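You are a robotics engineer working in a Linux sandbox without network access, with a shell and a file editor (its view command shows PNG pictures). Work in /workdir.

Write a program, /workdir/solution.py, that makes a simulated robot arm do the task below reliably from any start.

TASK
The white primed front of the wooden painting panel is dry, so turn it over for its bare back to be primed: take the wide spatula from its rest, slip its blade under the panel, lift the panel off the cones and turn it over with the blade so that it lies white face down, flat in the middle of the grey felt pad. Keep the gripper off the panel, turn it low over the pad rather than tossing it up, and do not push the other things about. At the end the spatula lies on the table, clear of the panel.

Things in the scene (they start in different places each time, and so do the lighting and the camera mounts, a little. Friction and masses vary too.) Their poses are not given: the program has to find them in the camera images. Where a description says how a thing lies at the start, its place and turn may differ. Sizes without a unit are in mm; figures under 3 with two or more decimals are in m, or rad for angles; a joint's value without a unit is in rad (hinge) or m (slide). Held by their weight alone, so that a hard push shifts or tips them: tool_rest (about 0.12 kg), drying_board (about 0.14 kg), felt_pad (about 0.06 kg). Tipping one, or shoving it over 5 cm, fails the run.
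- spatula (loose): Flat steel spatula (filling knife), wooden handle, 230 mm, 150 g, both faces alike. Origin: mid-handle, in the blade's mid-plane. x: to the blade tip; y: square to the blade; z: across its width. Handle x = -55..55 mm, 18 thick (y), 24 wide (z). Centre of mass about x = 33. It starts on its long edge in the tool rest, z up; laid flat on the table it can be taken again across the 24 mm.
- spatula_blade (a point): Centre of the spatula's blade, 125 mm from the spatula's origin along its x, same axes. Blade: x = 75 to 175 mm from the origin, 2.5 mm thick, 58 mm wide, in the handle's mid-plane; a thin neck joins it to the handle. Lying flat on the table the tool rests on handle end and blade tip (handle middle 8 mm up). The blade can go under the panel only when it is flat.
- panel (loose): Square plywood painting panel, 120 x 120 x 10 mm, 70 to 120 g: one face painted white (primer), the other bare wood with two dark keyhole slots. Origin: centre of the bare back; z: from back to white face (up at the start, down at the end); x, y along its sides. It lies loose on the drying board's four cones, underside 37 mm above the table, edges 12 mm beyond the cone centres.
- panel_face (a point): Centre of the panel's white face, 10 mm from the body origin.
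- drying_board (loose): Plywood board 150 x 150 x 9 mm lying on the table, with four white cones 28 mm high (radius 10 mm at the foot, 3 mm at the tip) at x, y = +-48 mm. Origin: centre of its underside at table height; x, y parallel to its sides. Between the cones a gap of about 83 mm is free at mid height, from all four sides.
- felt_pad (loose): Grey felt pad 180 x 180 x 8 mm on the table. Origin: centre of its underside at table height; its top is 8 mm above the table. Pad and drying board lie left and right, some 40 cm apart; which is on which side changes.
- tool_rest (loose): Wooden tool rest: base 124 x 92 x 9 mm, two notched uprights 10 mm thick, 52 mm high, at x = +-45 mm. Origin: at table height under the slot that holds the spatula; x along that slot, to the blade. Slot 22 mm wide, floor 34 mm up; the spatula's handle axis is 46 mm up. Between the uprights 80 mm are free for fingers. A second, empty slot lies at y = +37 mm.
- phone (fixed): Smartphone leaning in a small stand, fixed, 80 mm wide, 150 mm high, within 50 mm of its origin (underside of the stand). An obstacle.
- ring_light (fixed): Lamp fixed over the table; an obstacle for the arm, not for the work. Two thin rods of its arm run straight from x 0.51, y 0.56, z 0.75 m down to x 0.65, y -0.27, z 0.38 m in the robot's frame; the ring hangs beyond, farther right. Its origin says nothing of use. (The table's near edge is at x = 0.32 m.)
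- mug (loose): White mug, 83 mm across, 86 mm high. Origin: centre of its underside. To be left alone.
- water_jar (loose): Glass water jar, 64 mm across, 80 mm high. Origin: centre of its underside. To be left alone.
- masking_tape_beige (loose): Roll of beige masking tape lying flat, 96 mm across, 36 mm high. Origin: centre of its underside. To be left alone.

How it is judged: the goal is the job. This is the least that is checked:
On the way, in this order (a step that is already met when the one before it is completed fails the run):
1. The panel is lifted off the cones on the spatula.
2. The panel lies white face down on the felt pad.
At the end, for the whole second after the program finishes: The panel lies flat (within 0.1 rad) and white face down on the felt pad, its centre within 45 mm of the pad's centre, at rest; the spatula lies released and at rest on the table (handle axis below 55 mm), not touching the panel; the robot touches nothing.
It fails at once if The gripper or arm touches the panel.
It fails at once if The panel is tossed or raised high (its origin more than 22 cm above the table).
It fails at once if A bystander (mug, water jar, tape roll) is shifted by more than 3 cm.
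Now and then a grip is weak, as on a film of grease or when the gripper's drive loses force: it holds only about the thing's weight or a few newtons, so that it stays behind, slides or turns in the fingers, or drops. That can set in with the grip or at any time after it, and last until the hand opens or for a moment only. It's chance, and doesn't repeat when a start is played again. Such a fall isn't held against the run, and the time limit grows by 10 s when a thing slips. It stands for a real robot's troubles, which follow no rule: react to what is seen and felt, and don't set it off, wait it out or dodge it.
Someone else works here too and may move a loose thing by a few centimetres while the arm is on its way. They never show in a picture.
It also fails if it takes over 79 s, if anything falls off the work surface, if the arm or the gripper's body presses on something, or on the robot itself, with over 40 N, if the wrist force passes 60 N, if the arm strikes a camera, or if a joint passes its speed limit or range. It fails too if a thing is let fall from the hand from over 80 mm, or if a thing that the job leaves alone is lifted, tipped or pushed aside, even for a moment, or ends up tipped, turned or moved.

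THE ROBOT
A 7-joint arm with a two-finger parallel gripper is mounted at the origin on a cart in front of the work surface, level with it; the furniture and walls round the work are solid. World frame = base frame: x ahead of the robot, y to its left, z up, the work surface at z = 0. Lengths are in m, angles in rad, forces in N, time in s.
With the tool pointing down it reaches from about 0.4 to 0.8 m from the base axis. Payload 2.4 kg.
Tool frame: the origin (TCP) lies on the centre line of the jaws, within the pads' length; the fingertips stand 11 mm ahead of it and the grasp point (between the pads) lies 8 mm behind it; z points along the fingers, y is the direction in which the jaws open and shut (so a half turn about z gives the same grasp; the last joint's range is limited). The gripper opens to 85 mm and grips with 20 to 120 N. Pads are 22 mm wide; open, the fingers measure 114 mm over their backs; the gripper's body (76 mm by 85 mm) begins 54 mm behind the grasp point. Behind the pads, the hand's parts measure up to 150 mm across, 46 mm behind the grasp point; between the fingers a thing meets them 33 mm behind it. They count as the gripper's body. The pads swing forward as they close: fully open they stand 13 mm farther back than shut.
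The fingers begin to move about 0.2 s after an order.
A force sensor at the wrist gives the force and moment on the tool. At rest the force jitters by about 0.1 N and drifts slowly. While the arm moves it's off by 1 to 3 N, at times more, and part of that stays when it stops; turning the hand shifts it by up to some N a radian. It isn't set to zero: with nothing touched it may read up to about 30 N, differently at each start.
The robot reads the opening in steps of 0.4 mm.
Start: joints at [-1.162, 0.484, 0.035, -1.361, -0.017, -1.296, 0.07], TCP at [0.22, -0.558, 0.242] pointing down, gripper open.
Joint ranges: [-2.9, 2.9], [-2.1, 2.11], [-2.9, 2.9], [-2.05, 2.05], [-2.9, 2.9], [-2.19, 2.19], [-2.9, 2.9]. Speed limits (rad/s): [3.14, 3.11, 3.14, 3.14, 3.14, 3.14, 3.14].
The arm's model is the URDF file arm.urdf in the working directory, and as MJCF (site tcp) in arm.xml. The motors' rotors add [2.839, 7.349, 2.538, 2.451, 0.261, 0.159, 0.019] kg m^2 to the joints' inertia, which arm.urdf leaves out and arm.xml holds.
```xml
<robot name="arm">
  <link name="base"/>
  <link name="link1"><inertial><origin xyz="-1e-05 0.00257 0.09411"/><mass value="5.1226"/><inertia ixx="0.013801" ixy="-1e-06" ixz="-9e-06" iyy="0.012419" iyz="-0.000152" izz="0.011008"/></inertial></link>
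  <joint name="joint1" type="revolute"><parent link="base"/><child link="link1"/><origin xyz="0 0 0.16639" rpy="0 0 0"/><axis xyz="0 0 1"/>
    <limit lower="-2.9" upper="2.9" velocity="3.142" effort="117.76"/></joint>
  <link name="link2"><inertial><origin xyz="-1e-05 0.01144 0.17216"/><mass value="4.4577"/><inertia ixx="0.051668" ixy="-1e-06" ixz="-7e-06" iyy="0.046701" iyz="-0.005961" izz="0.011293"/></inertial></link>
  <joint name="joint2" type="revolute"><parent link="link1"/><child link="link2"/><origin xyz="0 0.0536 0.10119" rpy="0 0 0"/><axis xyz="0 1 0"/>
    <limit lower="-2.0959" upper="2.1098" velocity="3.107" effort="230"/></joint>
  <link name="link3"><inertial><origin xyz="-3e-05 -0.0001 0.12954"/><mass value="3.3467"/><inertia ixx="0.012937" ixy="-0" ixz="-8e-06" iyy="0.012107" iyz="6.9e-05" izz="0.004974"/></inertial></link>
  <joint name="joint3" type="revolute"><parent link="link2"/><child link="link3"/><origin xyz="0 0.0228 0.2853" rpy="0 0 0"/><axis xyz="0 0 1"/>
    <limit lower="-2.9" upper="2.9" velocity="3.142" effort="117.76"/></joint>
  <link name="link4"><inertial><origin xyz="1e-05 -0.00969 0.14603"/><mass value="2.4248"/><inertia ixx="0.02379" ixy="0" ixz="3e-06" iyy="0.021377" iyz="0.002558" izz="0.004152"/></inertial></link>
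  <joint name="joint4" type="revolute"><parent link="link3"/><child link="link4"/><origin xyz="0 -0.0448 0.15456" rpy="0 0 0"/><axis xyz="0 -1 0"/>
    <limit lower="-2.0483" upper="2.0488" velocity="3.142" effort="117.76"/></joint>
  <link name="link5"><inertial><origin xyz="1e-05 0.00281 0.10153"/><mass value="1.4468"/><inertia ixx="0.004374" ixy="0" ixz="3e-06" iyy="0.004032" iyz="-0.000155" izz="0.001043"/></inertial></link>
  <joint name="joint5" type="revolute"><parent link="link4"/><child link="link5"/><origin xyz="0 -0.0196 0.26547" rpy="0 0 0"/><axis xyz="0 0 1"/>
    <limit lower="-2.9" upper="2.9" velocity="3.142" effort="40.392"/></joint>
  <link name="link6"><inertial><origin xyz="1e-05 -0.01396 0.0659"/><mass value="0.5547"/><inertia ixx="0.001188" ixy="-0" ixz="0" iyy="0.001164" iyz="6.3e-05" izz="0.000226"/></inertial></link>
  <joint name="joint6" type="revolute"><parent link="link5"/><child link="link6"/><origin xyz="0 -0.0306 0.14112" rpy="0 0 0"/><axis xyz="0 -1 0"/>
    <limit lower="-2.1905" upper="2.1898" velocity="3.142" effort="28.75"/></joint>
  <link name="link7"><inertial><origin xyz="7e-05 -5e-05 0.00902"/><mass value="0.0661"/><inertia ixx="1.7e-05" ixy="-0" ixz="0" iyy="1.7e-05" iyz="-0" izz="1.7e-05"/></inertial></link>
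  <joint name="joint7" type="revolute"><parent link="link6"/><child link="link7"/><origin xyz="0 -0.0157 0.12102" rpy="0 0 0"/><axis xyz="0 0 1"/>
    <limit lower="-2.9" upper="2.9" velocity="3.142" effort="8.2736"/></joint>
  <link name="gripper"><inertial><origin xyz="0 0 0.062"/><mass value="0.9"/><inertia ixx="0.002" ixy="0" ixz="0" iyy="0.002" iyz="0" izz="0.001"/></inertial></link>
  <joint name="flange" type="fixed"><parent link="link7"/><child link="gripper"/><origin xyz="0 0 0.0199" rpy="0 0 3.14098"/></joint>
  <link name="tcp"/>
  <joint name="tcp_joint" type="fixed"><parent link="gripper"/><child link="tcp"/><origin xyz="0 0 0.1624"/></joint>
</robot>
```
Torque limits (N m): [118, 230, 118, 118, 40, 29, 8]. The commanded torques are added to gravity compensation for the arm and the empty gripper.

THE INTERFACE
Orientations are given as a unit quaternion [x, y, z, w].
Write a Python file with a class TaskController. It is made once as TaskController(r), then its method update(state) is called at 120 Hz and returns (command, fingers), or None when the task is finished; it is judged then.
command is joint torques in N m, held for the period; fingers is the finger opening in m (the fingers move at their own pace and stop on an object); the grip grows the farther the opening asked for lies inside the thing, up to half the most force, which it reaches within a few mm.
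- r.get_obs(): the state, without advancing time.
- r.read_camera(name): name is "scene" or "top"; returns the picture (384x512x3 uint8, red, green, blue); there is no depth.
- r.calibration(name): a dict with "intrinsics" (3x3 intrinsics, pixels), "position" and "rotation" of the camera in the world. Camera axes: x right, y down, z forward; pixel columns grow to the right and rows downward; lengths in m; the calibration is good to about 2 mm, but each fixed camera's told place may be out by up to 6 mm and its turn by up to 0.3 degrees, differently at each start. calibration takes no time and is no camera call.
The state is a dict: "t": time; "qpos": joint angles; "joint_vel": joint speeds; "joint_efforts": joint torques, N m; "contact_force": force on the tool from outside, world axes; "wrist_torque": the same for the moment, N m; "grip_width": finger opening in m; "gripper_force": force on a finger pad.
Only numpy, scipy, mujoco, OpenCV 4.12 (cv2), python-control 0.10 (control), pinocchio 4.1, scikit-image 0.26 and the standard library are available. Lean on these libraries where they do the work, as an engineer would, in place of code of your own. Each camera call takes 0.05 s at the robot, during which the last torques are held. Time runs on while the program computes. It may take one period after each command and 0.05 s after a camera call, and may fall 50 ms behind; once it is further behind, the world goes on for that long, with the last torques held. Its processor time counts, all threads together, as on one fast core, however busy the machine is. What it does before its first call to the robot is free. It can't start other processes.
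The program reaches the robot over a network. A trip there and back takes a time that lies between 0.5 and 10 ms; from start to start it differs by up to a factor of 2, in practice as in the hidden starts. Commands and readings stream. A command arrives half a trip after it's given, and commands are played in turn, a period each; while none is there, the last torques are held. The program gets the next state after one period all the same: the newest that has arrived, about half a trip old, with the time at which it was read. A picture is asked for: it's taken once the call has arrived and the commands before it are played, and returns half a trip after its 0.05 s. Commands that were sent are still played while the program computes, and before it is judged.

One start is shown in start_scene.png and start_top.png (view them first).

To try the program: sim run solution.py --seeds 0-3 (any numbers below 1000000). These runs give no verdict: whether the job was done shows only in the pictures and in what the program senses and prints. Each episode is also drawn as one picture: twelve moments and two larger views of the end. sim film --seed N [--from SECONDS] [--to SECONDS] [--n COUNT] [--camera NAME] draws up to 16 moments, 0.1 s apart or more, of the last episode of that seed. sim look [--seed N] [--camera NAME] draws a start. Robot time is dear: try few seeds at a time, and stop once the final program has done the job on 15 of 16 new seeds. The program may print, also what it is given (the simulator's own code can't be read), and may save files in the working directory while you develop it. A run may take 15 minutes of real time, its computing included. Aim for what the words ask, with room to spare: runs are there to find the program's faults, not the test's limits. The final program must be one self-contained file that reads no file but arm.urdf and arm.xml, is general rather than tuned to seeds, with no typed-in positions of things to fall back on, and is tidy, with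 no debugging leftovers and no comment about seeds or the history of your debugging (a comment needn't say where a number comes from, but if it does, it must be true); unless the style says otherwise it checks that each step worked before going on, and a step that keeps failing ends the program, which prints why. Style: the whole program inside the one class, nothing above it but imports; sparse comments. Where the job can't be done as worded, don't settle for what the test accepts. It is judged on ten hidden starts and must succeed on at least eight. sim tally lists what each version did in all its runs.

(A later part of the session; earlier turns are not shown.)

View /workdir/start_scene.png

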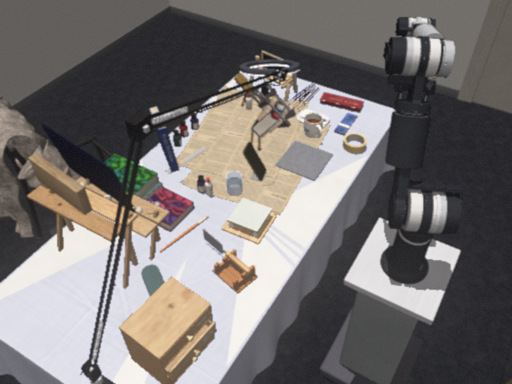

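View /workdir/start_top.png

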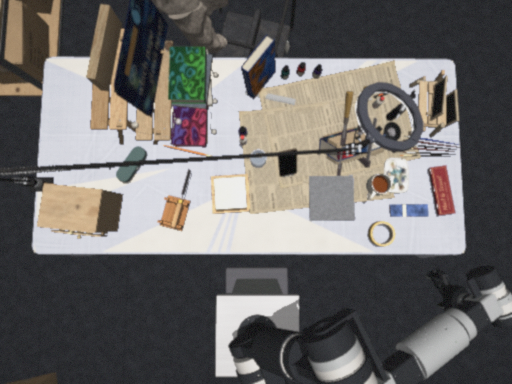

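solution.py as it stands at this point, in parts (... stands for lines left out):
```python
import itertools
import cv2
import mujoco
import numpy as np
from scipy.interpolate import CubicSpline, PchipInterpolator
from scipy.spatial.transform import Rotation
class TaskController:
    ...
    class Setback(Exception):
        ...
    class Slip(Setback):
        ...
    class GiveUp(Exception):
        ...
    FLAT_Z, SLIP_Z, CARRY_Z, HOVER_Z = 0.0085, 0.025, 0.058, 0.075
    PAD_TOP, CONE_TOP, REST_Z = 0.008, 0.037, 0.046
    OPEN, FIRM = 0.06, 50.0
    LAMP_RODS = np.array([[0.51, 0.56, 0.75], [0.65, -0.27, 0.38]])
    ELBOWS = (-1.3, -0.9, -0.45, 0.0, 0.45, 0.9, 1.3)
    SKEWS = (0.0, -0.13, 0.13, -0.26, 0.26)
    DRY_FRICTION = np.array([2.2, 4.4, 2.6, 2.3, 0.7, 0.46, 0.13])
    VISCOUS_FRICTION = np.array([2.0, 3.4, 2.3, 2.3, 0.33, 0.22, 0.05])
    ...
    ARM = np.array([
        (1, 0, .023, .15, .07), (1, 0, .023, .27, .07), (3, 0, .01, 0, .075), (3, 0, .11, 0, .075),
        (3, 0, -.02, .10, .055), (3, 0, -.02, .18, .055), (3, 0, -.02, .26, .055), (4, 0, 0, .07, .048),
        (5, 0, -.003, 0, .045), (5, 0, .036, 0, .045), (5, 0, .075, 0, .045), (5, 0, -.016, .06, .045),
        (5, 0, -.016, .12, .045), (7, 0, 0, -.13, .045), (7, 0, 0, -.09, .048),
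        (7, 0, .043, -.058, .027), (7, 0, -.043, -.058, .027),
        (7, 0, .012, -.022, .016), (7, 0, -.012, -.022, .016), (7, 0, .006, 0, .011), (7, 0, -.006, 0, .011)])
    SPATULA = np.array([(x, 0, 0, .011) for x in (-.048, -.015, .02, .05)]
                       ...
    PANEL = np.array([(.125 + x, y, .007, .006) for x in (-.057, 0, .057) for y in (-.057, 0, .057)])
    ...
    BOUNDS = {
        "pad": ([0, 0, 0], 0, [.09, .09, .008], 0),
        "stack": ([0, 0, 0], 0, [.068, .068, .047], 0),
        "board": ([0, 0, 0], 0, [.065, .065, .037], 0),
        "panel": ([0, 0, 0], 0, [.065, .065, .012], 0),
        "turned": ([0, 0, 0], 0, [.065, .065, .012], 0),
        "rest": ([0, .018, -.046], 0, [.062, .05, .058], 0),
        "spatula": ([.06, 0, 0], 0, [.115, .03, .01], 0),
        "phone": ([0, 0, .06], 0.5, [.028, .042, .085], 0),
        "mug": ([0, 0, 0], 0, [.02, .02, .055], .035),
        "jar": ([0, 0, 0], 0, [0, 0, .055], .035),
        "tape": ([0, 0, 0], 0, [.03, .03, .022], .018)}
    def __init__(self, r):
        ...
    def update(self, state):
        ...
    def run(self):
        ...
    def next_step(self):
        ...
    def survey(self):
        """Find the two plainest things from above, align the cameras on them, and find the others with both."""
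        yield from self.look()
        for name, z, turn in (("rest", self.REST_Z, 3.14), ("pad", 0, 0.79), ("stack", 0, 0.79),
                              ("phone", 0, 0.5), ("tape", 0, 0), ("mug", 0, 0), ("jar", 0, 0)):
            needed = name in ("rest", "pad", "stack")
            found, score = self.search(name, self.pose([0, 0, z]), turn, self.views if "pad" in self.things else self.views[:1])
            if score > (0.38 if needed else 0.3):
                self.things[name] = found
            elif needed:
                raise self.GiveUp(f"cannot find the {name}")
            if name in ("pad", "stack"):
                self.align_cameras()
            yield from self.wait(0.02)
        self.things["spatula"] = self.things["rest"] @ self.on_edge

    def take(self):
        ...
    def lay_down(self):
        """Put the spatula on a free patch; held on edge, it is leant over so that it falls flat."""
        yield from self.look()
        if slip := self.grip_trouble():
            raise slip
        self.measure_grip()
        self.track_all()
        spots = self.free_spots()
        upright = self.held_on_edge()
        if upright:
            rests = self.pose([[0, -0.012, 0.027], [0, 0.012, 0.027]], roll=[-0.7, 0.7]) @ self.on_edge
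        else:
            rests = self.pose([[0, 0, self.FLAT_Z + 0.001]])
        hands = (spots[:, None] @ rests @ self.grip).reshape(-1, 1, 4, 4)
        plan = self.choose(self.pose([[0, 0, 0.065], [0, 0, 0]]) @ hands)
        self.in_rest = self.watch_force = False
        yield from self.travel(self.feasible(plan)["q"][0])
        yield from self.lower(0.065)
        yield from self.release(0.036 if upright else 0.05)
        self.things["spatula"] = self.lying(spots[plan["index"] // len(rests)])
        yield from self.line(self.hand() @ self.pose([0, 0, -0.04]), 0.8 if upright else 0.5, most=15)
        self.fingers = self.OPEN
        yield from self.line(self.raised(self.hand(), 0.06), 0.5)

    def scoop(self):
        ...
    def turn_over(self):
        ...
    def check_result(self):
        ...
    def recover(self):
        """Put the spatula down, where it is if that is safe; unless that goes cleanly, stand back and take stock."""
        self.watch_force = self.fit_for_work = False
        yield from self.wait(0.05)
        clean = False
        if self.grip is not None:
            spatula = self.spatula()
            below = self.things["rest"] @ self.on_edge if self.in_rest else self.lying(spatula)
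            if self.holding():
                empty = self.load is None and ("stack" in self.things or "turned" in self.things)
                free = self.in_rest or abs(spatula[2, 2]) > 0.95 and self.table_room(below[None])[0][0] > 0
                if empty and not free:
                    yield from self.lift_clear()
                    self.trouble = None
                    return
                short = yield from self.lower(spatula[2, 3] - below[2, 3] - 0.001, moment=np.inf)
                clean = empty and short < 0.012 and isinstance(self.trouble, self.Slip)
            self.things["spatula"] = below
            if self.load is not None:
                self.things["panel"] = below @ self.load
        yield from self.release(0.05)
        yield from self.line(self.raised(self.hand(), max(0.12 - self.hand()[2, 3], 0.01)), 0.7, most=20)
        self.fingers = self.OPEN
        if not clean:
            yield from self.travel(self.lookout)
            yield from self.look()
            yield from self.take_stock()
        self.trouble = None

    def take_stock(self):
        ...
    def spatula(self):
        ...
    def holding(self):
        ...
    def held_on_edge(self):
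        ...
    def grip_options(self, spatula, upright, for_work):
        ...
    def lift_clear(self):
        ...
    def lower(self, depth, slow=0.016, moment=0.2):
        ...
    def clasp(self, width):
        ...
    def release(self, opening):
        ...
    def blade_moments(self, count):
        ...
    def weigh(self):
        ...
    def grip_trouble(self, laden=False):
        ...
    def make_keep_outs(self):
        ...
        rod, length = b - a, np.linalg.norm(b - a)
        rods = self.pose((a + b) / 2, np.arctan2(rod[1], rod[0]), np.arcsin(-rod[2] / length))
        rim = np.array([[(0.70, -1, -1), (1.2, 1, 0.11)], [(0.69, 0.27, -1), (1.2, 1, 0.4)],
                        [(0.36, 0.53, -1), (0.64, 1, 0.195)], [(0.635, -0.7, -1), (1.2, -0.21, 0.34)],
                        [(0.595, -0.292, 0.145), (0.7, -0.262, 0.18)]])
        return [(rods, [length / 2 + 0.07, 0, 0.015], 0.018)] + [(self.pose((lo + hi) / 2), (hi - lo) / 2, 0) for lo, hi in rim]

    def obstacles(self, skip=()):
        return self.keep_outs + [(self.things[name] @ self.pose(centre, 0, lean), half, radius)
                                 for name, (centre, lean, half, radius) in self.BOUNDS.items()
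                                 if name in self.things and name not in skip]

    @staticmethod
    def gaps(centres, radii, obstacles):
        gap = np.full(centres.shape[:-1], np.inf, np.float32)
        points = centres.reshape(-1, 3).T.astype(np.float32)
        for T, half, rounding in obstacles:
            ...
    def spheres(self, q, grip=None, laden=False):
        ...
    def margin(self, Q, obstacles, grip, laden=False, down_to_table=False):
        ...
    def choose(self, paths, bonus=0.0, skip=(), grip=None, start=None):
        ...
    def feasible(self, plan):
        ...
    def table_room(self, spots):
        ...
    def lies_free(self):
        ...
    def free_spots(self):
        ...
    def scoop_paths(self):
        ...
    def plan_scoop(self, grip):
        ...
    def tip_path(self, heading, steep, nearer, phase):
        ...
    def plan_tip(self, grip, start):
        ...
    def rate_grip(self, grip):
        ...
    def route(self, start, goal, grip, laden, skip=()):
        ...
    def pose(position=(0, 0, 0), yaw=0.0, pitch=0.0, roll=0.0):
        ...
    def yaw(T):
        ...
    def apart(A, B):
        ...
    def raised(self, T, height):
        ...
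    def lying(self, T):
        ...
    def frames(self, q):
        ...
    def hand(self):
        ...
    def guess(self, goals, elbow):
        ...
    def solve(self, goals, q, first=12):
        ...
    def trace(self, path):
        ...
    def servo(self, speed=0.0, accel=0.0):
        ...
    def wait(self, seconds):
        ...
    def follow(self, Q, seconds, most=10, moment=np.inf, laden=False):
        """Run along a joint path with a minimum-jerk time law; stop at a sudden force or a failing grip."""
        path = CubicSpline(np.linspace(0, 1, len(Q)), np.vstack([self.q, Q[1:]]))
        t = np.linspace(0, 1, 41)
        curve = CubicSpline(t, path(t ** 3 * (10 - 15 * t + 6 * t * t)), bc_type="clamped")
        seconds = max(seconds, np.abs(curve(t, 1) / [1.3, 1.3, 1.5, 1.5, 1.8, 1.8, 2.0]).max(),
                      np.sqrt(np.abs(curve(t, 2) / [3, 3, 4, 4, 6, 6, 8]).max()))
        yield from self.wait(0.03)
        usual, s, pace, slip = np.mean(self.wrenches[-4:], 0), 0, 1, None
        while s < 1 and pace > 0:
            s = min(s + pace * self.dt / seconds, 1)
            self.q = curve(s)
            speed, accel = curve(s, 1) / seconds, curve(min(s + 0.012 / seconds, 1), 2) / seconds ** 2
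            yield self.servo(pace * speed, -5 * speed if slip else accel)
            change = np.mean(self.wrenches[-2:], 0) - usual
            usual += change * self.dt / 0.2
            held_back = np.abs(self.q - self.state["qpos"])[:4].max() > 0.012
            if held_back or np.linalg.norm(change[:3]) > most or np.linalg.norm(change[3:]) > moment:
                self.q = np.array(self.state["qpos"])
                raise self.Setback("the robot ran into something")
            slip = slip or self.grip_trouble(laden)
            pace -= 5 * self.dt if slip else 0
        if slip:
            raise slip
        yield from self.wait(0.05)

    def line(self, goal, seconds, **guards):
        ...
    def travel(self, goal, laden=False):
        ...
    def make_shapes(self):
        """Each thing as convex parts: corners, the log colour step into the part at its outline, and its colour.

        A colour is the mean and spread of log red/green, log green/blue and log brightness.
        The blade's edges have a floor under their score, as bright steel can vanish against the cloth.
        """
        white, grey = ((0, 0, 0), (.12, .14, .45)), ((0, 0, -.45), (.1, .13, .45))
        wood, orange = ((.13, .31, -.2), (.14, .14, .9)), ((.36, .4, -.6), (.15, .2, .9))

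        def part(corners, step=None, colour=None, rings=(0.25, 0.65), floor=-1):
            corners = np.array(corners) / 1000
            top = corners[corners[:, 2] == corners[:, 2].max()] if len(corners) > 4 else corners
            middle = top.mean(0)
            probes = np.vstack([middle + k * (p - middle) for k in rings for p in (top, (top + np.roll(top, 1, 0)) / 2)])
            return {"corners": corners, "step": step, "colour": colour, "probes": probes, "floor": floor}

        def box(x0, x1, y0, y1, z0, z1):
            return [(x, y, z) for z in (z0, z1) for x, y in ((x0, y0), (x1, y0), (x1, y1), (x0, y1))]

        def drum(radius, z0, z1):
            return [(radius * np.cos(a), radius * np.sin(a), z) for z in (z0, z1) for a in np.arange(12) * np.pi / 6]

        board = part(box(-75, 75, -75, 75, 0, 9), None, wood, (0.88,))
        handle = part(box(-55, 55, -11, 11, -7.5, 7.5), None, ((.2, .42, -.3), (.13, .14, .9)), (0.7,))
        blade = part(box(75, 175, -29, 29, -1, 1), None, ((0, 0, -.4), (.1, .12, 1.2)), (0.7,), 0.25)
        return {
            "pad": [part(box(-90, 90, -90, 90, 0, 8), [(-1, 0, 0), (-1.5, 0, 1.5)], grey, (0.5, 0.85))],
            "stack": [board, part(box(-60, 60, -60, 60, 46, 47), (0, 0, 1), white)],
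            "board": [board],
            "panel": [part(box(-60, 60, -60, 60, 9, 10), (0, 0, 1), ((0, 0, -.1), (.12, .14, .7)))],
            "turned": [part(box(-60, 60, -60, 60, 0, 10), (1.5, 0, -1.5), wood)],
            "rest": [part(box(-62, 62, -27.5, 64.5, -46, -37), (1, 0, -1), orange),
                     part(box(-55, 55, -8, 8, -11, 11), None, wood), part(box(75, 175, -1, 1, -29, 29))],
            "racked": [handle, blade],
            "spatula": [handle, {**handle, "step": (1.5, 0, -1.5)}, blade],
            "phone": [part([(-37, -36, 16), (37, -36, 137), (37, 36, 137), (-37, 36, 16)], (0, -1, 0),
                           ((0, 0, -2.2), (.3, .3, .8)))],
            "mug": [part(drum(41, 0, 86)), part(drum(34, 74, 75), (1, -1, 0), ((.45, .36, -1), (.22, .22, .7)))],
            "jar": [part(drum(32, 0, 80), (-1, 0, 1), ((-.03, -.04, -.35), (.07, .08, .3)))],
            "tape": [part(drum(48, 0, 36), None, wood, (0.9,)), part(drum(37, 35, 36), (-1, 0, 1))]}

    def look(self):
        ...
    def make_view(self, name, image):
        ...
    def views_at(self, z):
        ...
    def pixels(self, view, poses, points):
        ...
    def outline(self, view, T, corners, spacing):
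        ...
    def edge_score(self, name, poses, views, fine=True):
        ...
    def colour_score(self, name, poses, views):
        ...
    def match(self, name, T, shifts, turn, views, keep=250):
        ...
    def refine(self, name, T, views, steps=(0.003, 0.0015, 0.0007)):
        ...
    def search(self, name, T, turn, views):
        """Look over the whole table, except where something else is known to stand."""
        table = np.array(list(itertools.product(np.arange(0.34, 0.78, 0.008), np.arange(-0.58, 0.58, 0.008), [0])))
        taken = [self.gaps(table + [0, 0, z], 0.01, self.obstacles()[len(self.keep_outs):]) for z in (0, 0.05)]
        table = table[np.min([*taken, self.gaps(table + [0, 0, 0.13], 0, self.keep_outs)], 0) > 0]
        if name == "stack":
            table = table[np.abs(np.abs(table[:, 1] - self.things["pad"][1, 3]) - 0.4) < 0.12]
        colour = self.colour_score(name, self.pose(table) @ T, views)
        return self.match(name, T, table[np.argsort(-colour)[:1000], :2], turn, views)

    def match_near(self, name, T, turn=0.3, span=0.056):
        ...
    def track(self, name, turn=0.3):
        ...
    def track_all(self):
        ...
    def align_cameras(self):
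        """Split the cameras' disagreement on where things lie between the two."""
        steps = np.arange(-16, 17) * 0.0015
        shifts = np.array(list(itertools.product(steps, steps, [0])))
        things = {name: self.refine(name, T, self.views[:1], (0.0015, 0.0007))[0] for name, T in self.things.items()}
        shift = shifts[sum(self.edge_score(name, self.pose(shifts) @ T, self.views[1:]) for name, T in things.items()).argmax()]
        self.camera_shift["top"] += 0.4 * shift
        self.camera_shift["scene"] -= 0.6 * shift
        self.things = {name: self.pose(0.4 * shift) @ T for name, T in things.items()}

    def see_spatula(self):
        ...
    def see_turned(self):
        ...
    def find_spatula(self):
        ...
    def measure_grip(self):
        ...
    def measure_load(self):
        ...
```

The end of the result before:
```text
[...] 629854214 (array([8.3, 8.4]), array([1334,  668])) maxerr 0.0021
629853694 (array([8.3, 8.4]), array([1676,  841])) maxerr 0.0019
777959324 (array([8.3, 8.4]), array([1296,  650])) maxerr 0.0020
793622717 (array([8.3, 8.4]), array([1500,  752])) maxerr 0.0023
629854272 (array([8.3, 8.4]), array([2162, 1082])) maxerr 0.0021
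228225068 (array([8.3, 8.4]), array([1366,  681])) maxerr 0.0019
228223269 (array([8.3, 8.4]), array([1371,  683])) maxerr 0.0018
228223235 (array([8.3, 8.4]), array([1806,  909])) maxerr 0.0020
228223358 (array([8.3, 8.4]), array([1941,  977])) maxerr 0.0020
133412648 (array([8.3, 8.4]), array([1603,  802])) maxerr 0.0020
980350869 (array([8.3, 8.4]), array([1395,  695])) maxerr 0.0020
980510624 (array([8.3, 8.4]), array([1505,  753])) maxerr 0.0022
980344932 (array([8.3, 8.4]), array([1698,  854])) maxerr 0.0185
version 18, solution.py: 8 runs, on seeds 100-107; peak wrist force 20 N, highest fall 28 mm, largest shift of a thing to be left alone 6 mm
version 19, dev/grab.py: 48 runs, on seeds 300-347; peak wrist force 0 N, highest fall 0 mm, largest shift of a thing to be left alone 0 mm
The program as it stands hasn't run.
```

```bash
cd /workdir && python - <<'E'
s=open('solution.py').read()
def rep(a,b):
    global s
    assert s.count(a)==1,a
    s=s.replace(a,b)
rep('''            held_back = np.abs(self.q - self.state["qpos"])[:4].max() > 0.012
            if held_back''','''            if held_back''')
rep('''            yield self.servo(pace * speed''','''            held_back = np.abs(self.q - self.state["qpos"])[:4].max() > 0.012
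            yield self.servo(pace * speed''')
rep('''        yield from self.wait(0.05)
        clean = False''','''        slipped, clean = isinstance(self.trouble, self.Slip), False
        yield from self.wait(0.05 if slipped else 0.35)''')
rep('''                if empty and not free:
                    yield from self.lift_clear()
                    self.trouble = None
                    return
                short = yield from self.lower(spatula[2, 3] - below[2, 3] - 0.001, moment=np.inf)
                clean = empty and short < 0.012 and isinstance(self.trouble, self.Slip)
''','''                short = np.inf
                if free or not empty:
                    short = yield from self.lower(spatula[2, 3] - below[2, 3] - 0.001, moment=np.inf)
                if empty and short > 0.04:
                    yield from self.lift_clear()
                    self.trouble = None
                    return
                clean = slipped and empty and short < 0.012
''')
rep('''        yield from self.lower(0.065)
''','''        if (yield from self.lower(0.065)) > 0.04:
            raise self.Setback("the way down is blocked")
''')
rep('''            found, score = self.search(name, self.pose([0, 0, z]), turn, self.views if "pad" in self.things else self.views[:1])
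''','''            views = self.views if "pad" in self.things else self.views[:1]
            found, score = self.search(name, self.pose([0, 0, z]), turn, views)
''')
rep('''        shift = shifts[sum(self.edge_score(name, self.pose(shifts) @ T, self.views[1:]) for name, T in things.items()).argmax()]
''','''        score = sum(self.edge_score(name, self.pose(shifts) @ T, self.views[1:]) for name, T in things.items())
        shift = shifts[score.argmax()]
''')
rep('''        taken = [self.gaps(table + [0, 0, z], 0.01, self.obstacles()[len(self.keep_outs):]) for z in (0, 0.05)]
        table = table[np.min([*taken, self.gaps(table + [0, 0, 0.13], 0, self.keep_outs)], 0) > 0]
        if name == "stack":
            table = table[np.abs(np.abs(table[:, 1] - self.things["pad"][1, 3]) - 0.4) < 0.12]
''','''        gaps = [self.gaps(table + [0, 0, z], 0.01, self.bounds()) for z in (0, 0.05)]
        table = table[np.min([*gaps, self.gaps(table + [0, 0, 0.13], 0, self.keep_outs)], 0) > 0]
        if name == "stack":  # It lies some 40 cm to one side of the pad.
            table = table[np.abs(np.abs(table[:, 1] - self.things["pad"][1, 3]) - 0.4) < 0.12]
''')
rep('''    def obstacles(self, skip=()):
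        return self.keep_outs + [(self.things[name] @ self.pose(centre, 0, lean), half, radius)
                                 for name, (centre, lean, half, radius) in self.BOUNDS.items()
                                 if name in self.things and name not in skip]
''','''    def bounds(self, skip=()):
        return [(self.things[name] @ self.pose(centre, 0, lean), half, radius)
                for name, (centre, lean, half, radius) in self.BOUNDS.items() if name in self.things and name not in skip]

    def obstacles(self, skip=()):
        return self.keep_outs + self.bounds(skip)
''')
rep('''        """Each thing as convex parts: corners, the log colour step into the part at its outline, and its colour.
''','''        """Each thing as convex parts: corners, the log colour steps expected at the part's outline, and its colour.
''')
open('solution.py','w').write(s)
E
sed -n '/def recover/,/def take_stock/p;/def follow/,/def line/p' solution.py; md5sum solution.py; sim run solution.py --seeds 200-207
```

```text
    def recover(self):
        """Put the spatula down, where it is if that is safe; unless that goes cleanly, stand back and take stock."""
        self.watch_force = self.fit_for_work = False
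        slipped, clean = isinstance(self.trouble, self.Slip), False
        yield from self.wait(0.05 if slipped else 0.35)
        if self.grip is not None:
            spatula = self.spatula()
            below = self.things["rest"] @ self.on_edge if self.in_rest else self.lying(spatula)
            if self.holding():
                empty = self.load is None and ("stack" in self.things or "turned" in self.things)
                free = self.in_rest or abs(spatula[2, 2]) > 0.95 and self.table_room(below[None])[0][0] > 0
                short = np.inf
                if free or not empty:
                    short = yield from self.lower(spatula[2, 3] - below[2, 3] - 0.001, moment=np.inf)
                if empty and short > 0.04:
                    yield from self.lift_clear()
                    self.trouble = None
                    return
                clean = slipped and empty and short < 0.012
            self.things["spatula"] = below
            if self.load is not None:
                self.things["panel"] = below @ self.load
        yield from self.release(0.05)
        yield from self.line(self.raised(self.hand(), max(0.12 - self.hand()[2, 3], 0.01)), 0.7, most=20)
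        self.fingers = self.OPEN
        if not clean:
            yield from self.travel(self.lookout)
            yield from self.look()
            yield from self.take_stock()
        self.trouble = None

    def take_stock(self):
    def follow(self, Q, seconds, most=10, moment=np.inf, laden=False):
        """Run along a joint path with a minimum-jerk time law; stop at a sudden force or a failing grip."""
        path = CubicSpline(np.linspace(0, 1, len(Q)), np.vstack([self.q, Q[1:]]))
        t = np.linspace(0, 1, 41)
        curve = CubicSpline(t, path(t ** 3 * (10 - 15 * t + 6 * t * t)), bc_type="clamped")
        seconds = max(seconds, np.abs(curve(t, 1) / [1.3, 1.3, 1.5, 1.5, 1.8, 1.8, 2.0]).max(),
                      np.sqrt(np.abs(curve(t, 2) / [3, 3, 4, 4, 6, 6, 8]).max()))
        yield from self.wait(0.03)
        usual, s, pace, slip = np.mean(self.wrenches[-4:], 0), 0, 1, None
        while s < 1 and pace > 0:
            s = min(s + pace * self.dt / seconds, 1)
            self.q = curve(s)
            speed, accel = curve(s, 1) / seconds, curve(min(s + 0.012 / seconds, 1), 2) / seconds ** 2
            held_back = np.abs(self.q - self.state["qpos"])[:4].max() > 0.012
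            yield self.servo(pace * speed, -5 * speed if slip else accel)
            change = np.mean(self.wrenches[-2:], 0) - usual
            usual += change * self.dt / 0.2
            if held_back or np.linalg.norm(change[:3]) > most or np.linalg.norm(change[3:]) > moment:
                self.q = np.array(self.state["qpos"])
                raise self.Setback("the robot ran into something")
            slip = slip or self.grip_trouble(laden)
            pace -= 5 * self.dt if slip else 0
        if slip:
            raise slip
        yield from self.wait(0.05)

    def line(self, goal, seconds, **guards):
64e0d6dc650aa98ff3bdf203d90d1224  solution.py
seed 200: ran (47.13 s, 2.18 s of it while the program computed)
  peaks (forces smoothed over 0.04 s; joint_speed as a share of its limit): {'wrist_N': 18.91, 'joint_speed': 0.62}
  printed:
    Done: the panel lies bare side up, 5 mm from the pad's centre.
seed 201: ran (52.19 s, 2.42 s of it while the program computed)
  peaks (forces smoothed over 0.04 s; joint_speed as a share of its limit): {'wrist_N': 10.56, 'joint_speed': 0.62}
  printed:
    Done: the panel lies bare side up, 7 mm from the pad's centre.
seed 202: ran (46.9 s, 2.57 s of it while the program computed)
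  peaks (forces smoothed over 0.04 s; joint_speed as a share of its limit): {'wrist_N': 19.07, 'joint_speed': 0.62}
  printed:
    Done: the panel lies bare side up, 5 mm from the pad's centre.
seed 203: ran (48.3 s, 2.24 s of it while the program computed)
  peaks (forces smoothed over 0.04 s; joint_speed as a share of its limit): {'wrist_N': 18.54, 'joint_speed': 0.63}; upsets: ['felt_pad was moved 23 mm at 2.8 s']
  printed:
    Done: the panel lies bare side up, 10 mm from the pad's centre.
seed 204: ran (49.53 s, 2.09 s of it while the program computed)
  peaks (forces smoothed over 0.04 s; joint_speed as a share of its limit): {'wrist_N': 18.02, 'joint_speed': 0.63}
  printed:
    Done: the panel lies bare side up, 4 mm from the pad's centre.
seed 205: ran (50.77 s, 2.15 s of it while the program computed)
  peaks (forces smoothed over 0.04 s; joint_speed as a share of its limit): {'wrist_N': 16.04, 'joint_speed': 0.62}; upsets: ['felt_pad was moved 21 mm at 2.9 s']
  printed:
    Done: the panel lies bare side up, 6 mm from the pad's centre.
seed 206: ran (49.29 s, 2.15 s of it while the program computed)
  peaks (forces smoothed over 0.04 s; joint_speed as a share of its limit): {'wrist_N': 19.67, 'joint_speed': 0.63}
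  printed:
    Done: the panel lies bare side up, 5 mm from the pad's centre.
seed 207: ran (51.07 s, 2.08 s of it while the program computed)
  peaks (forces smoothed over 0.04 s; joint_speed as a share of its limit): {'wrist_N': 18.81, 'joint_speed': 0.62}; upsets: ['felt_pad was moved 16 mm at 2.5 s']
  printed:
    take: the grip is weak, gripping again
    Done: the panel lies bare side up, 3 mm from the pad's centre.
seed 200 drawn, picture: /workdir/pics/film_127_200.png
seed 201 drawn, picture: /workdir/pics/film_127_201.png
seed 202 drawn, picture: /workdir/pics/film_127_202.png
seed 203 drawn, picture: /workdir/pics/film_127_203.png
seed 204 drawn, picture: /workdir/pics/film_127_204.png
seed 205 drawn, picture: /workdir/pics/film_127_205.png
seed 206 drawn, picture: /workdir/pics/film_127_206.png
seed 207 drawn, picture: /workdir/pics/film_127_207.png
8 run
```

```bash
cd /workdir && md5sum solution.py; sim tally | tail -3; sim run solution.py --seeds 208-215
```

```text
64e0d6dc650aa98ff3bdf203d90d1224  solution.py
version 18, solution.py: 8 runs, on seeds 100-107; peak wrist force 20 N, highest fall 28 mm, largest shift of a thing to be left alone 6 mm
version 19, dev/grab.py: 48 runs, on seeds 300-347; peak wrist force 0 N, highest fall 0 mm, largest shift of a thing to be left alone 0 mm
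version 20, solution.py as it stands: 8 runs, on seeds 200-207; peak wrist force 20 N, highest fall 23 mm, largest shift of a thing to be left alone 3 mm
seed 208: ran (48.34 s, 2.38 s of it while the program computed)
  peaks (forces smoothed over 0.04 s; joint_speed as a share of its limit): {'wrist_N': 18.63, 'joint_speed': 0.63}
  printed:
    Done: the panel lies bare side up, 2 mm from the pad's centre.
seed 209: ran (47.99 s, 2.57 s of it while the program computed)
  peaks (forces smoothed over 0.04 s; joint_speed as a share of its limit): {'wrist_N': 18.68, 'joint_speed': 0.62}
  printed:
    Done: the panel lies bare side up, 1 mm from the pad's centre.
seed 210: ran (52.95 s, 3.19 s of it while the program computed)
  peaks (forces smoothed over 0.04 s; joint_speed as a share of its limit): {'wrist_N': 18.53, 'joint_speed': 0.63}; upsets: ['felt_pad was moved 23 mm at 2.8 s']
  printed:
    check_result: the panel is no longer seen on the pad
    Done: the panel lies bare side up, 4 mm from the pad's centre.
seed 211: ran (50.02 s, 2.16 s of it while the program computed)
  peaks (forces smoothed over 0.04 s; joint_speed as a share of its limit): {'wrist_N': 18.45, 'joint_speed': 0.63}; upsets: ['felt_pad was moved 22 mm at 2.6 s']
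  printed:
    Done: the panel lies bare side up, 6 mm from the pad's centre.
seed 212: ran (62.63 s, 3.98 s of it while the program computed)
  peaks (forces smoothed over 0.04 s; joint_speed as a share of its limit): {'wrist_N': 18.18, 'joint_speed': 0.62}
  printed:
    turn_over: the panel has not come down bare side up on the pad
    Done: the panel lies bare side up, 6 mm from the pad's centre.
seed 213: ran (53.02 s, 2.38 s of it while the program computed)
  peaks (forces smoothed over 0.04 s; joint_speed as a share of its limit): {'wrist_N': 16.72, 'joint_speed': 0.62}
  printed:
    Done: the panel lies bare side up, 9 mm from the pad's centre.
seed 214: ran (48.77 s, 2.41 s of it while the program computed)
  peaks (forces smoothed over 0.04 s; joint_speed as a share of its limit): {'wrist_N': 17.7, 'joint_speed': 0.63}; upsets: ['felt_pad was moved 24 mm at 2.5 s']
  printed:
    Done: the panel lies bare side up, 4 mm from the pad's centre.
seed 215: ran (50.43 s, 2.43 s of it while the program computed)
  peaks (forces smoothed over 0.04 s; joint_speed as a share of its limit): {'wrist_N': 14.12, 'joint_speed': 0.63}; upsets: ['felt_pad was moved 25 mm at 3.5 s']
  printed:
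    Done: the panel lies bare side up, 8 mm from the pad's centre.
seed 208 drawn, picture: /workdir/pics/film_135_208.png
seed 209 drawn, picture: /workdir/pics/film_135_209.png
seed 210 drawn, picture: /workdir/pics/film_135_210.png
seed 211 drawn, picture: /workdir/pics/film_135_211.png
seed 212 drawn, picture: /workdir/pics/film_135_212.png
seed 213 drawn, picture: /workdir/pics/film_135_213.png
seed 214 drawn, picture: /workdir/pics/film_135_214.png
seed 215 drawn, picture: /workdir/pics/film_135_215.png
8 run
```

```bash
cd /workdir && python - <<'E'
import cv2,numpy as np,glob
T=[]
for s in range(200,216):
    m=cv2.imread(glob.glob('pics/film_1*_%d.png'%s)[0])[675:,:600][150:310,130:470]
    m=cv2.resize(m,None,fx=1.45,fy=1.45,interpolation=cv2.INTER_CUBIC);cv2.putText(m,str(s),(4,22),0,.8,(255,0,255),2);T.append(m)
cv2.imwrite('pics/ends.png',np.vstack([np.hstack(T[i:i+4]) for i in range(0,16,4)]))
E
sim tally | tail -1; sim film --seed 212 --from 37 --to 58 --n 16 --camera scene
```

View /workdir/pics/ends.png

View /workdir/pics/film_135_212.png

View /workdir/pics/film_135_210.png

```text
version 20, solution.py as it stands: 16 runs, on seeds 200-215; peak wrist force 20 N, highest fall 28 mm, largest shift of a thing to be left alone 3 mm
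picture: /workdir/pics/part_11_212.png
```

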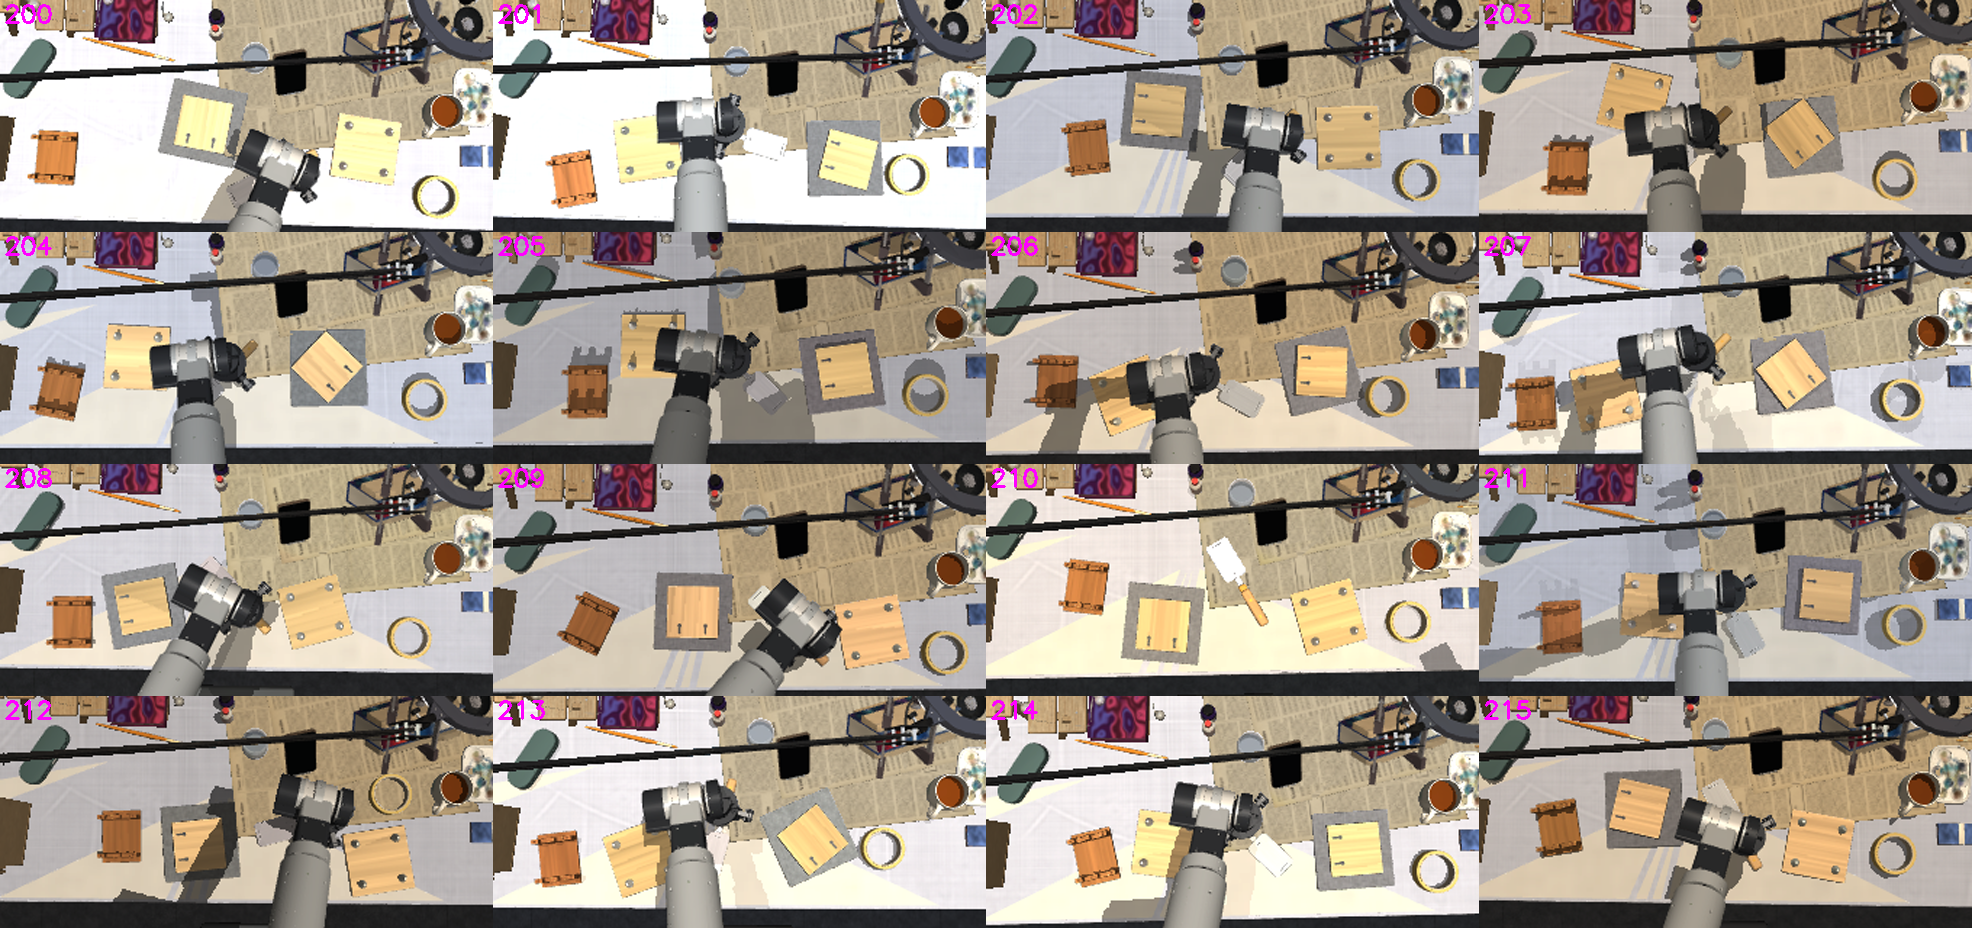

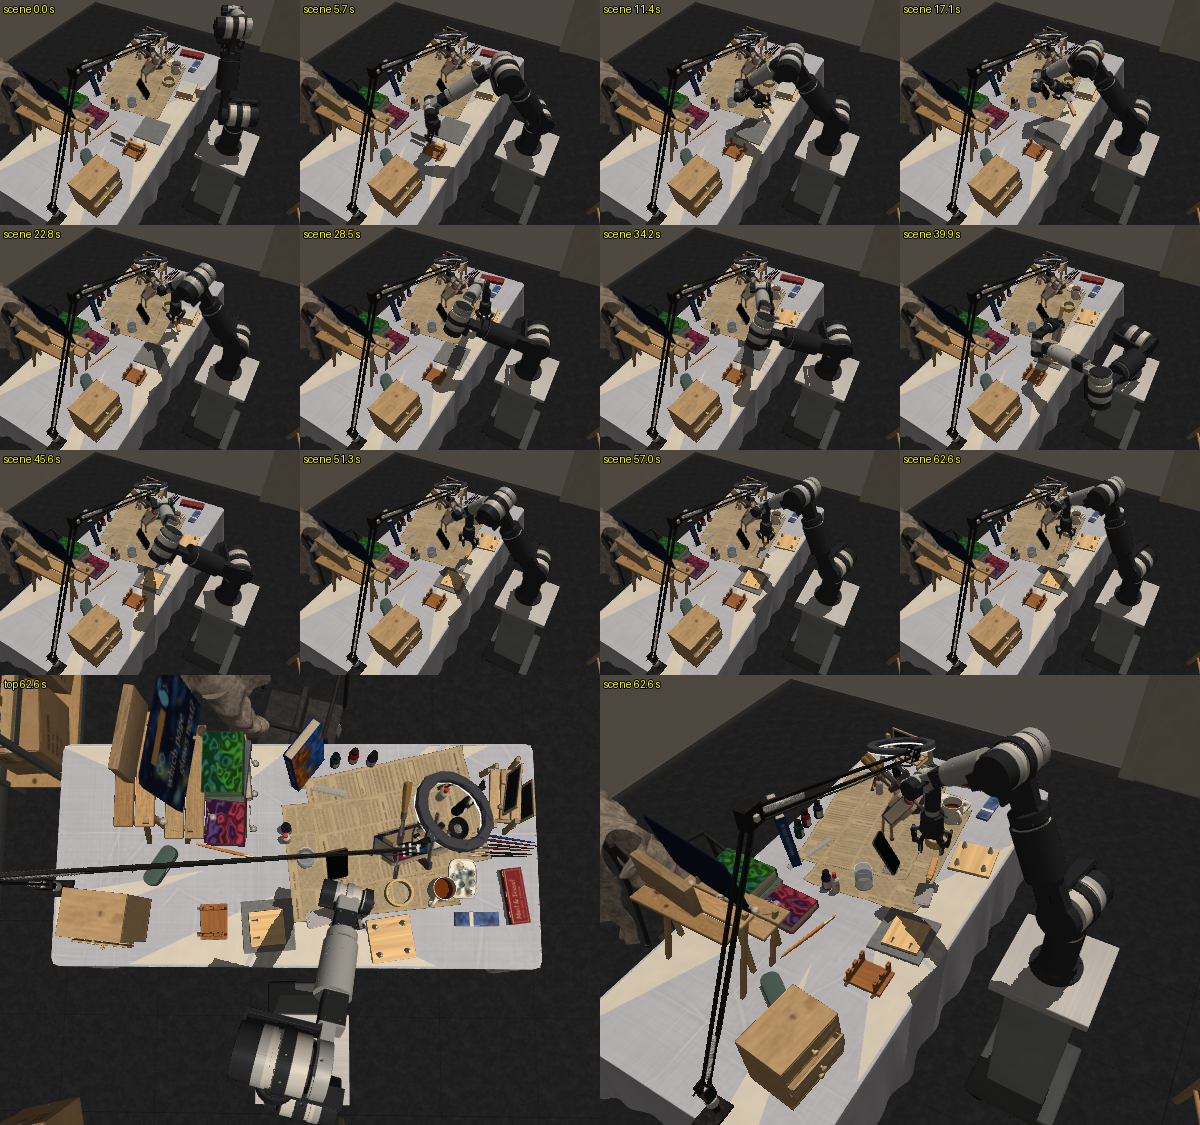

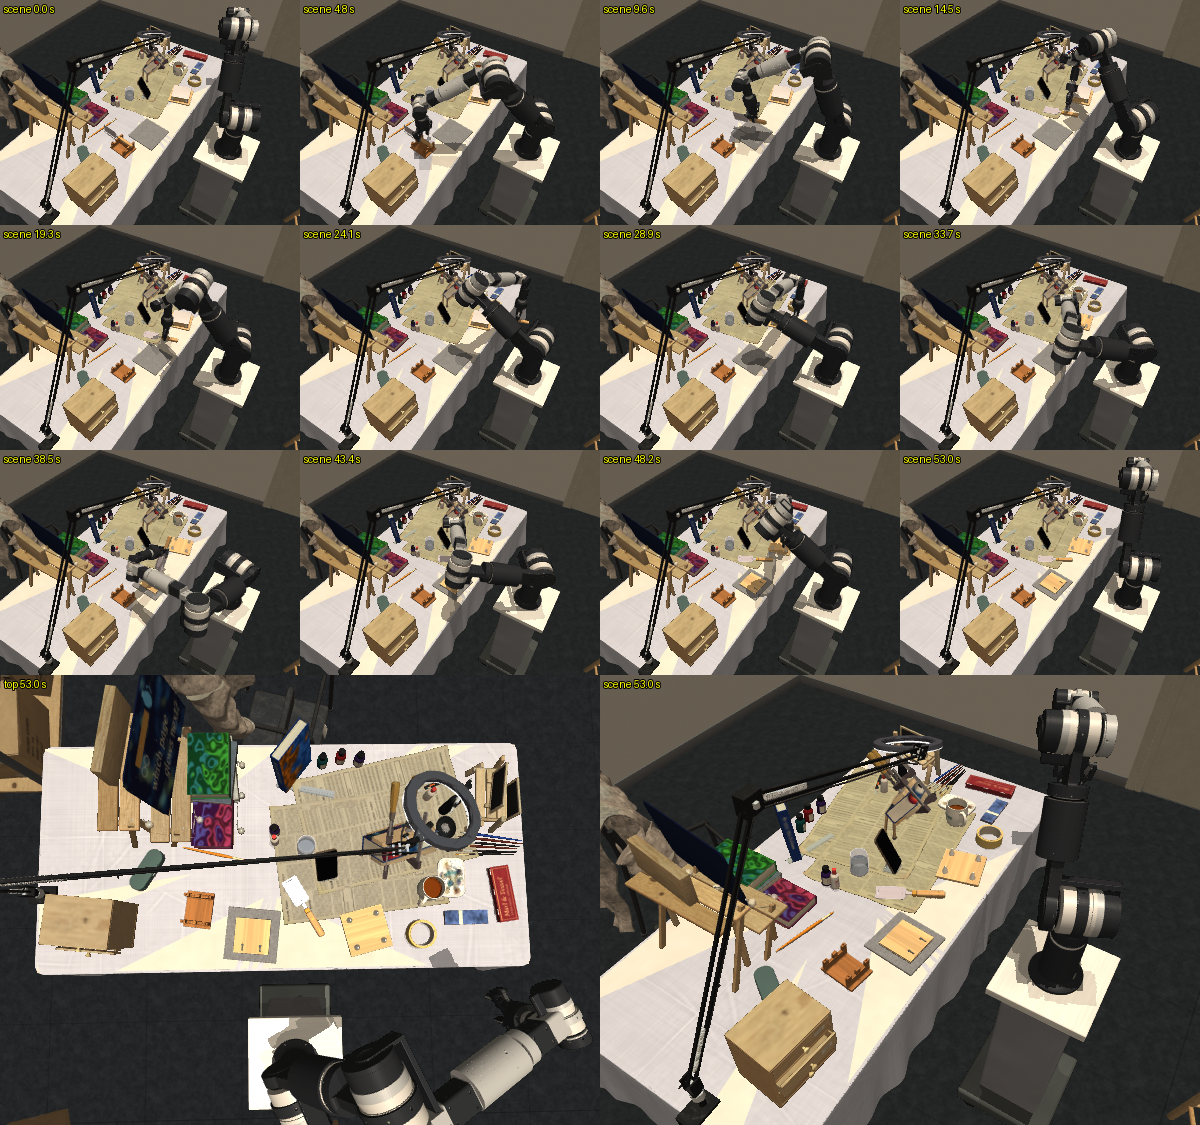

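View /workdir/pics/part_11_212.png

```bash
cd /workdir && md5sum solution.py; grep -nE 'open\(|from_xml|seed|print\(|#' solution.py; sim tally
```

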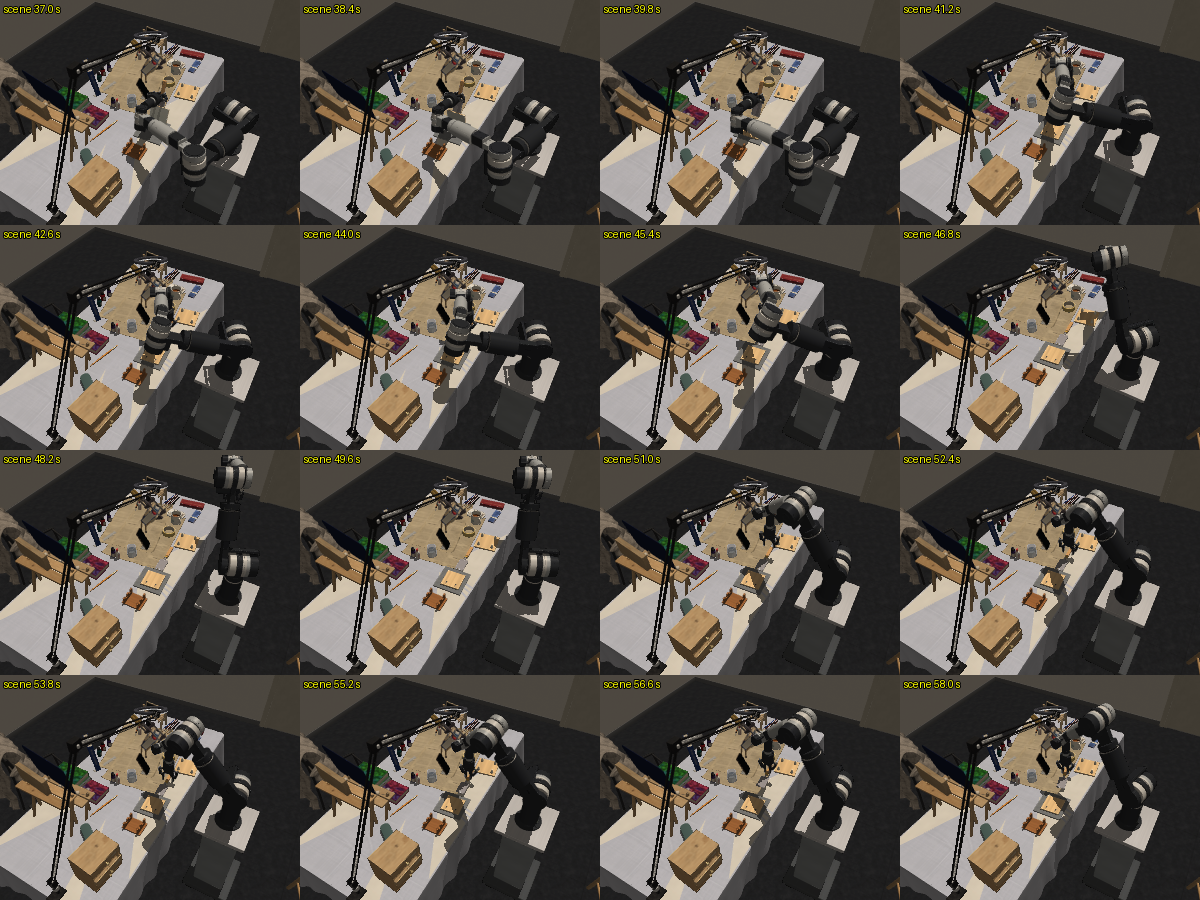

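```text
64e0d6dc650aa98ff3bdf203d90d1224  solution.py
35:    # Spheres round the robot: frame (7 is the tool), centre, radius. The last four are the fingers.
47:    # Rounded boxes round the things: centre, lean, half sizes, radius.
64:        self.model = mujoco.MjModel.from_xml_path("arm.xml")
104:    # ---- The job
115:                    print(f"{step.__name__}: {why}")
125:            print("Stopped:", why)
254:        # Once the panel is tilting, going on is safer for it than going back, even with a weak grip.
275:            print(f"Done: the panel lies bare side up, {1000 * off:.0f} mm from the pad's centre.")
331:    # ---- Handling
393:            print("take: the grip is weak, gripping again")
424:    # ---- Planning
593:    # ---- Kinematics
665:    # ---- Motion
732:    # ---- Vision
880:        if name == "stack":  # It lies some 40 cm to one side of the pad.
versions 1-8: 36 runs
version 9, dev/logrun.py: 6 runs, on seeds 14-19; peak wrist force 24 N, highest fall 27 mm, largest shift of a thing to be left alone 11 mm
version 10, dev/inj_A.py: 1 runs, on seeds 8; peak wrist force 17 N, highest fall 35 mm, largest shift of a thing to be left alone 0 mm
version 11, dev/inj_E.py: 1 runs, on seeds 11; peak wrist force 17 N, highest fall 112 mm, largest shift of a thing to be left alone 5 mm
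version 12, dev/inj_F.py: 1 runs, on seeds 12; peak wrist force 18 N, highest fall 20 mm, largest shift of a thing to be left alone 1 mm
version 13, dev/inj_G.py: 1 runs, on seeds 12; peak wrist force 15 N, highest fall 40 mm, largest shift of a thing to be left alone 2 mm
version 14, dev/inj_H.py: 1 runs, on seeds 13; peak wrist force 19 N, highest fall 122 mm, largest shift of a thing to be left alone 0 mm
version 15, dev/inj_I.py: 1 runs, on seeds 20; peak wrist force 56 N, highest fall 20 mm, largest shift of a thing to be left alone 4 mm
version 16, dev/inj_I.py: 2 runs, on seeds 20; peak wrist force 30 N, highest fall 19 mm, largest shift of a thing to be left alone 4 mm
version 17, dev/logrun.py: 13 runs, on seeds 21-28,103,318,324; peak wrist force 22 N, highest fall 44 mm, largest shift of a thing to be left alone 4 mm
version 18, solution.py: 8 runs, on seeds 100-107; peak wrist force 20 N, highest fall 28 mm, largest shift of a thing to be left alone 6 mm
version 19, dev/grab.py: 48 runs, on seeds 300-347; peak wrist force 0 N, highest fall 0 mm, largest shift of a thing to be left alone 0 mm
version 20, solution.py as it stands: 16 runs, on seeds 200-215; peak wrist force 20 N, highest fall 28 mm, largest shift of a thing to be left alone 3 mm
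```

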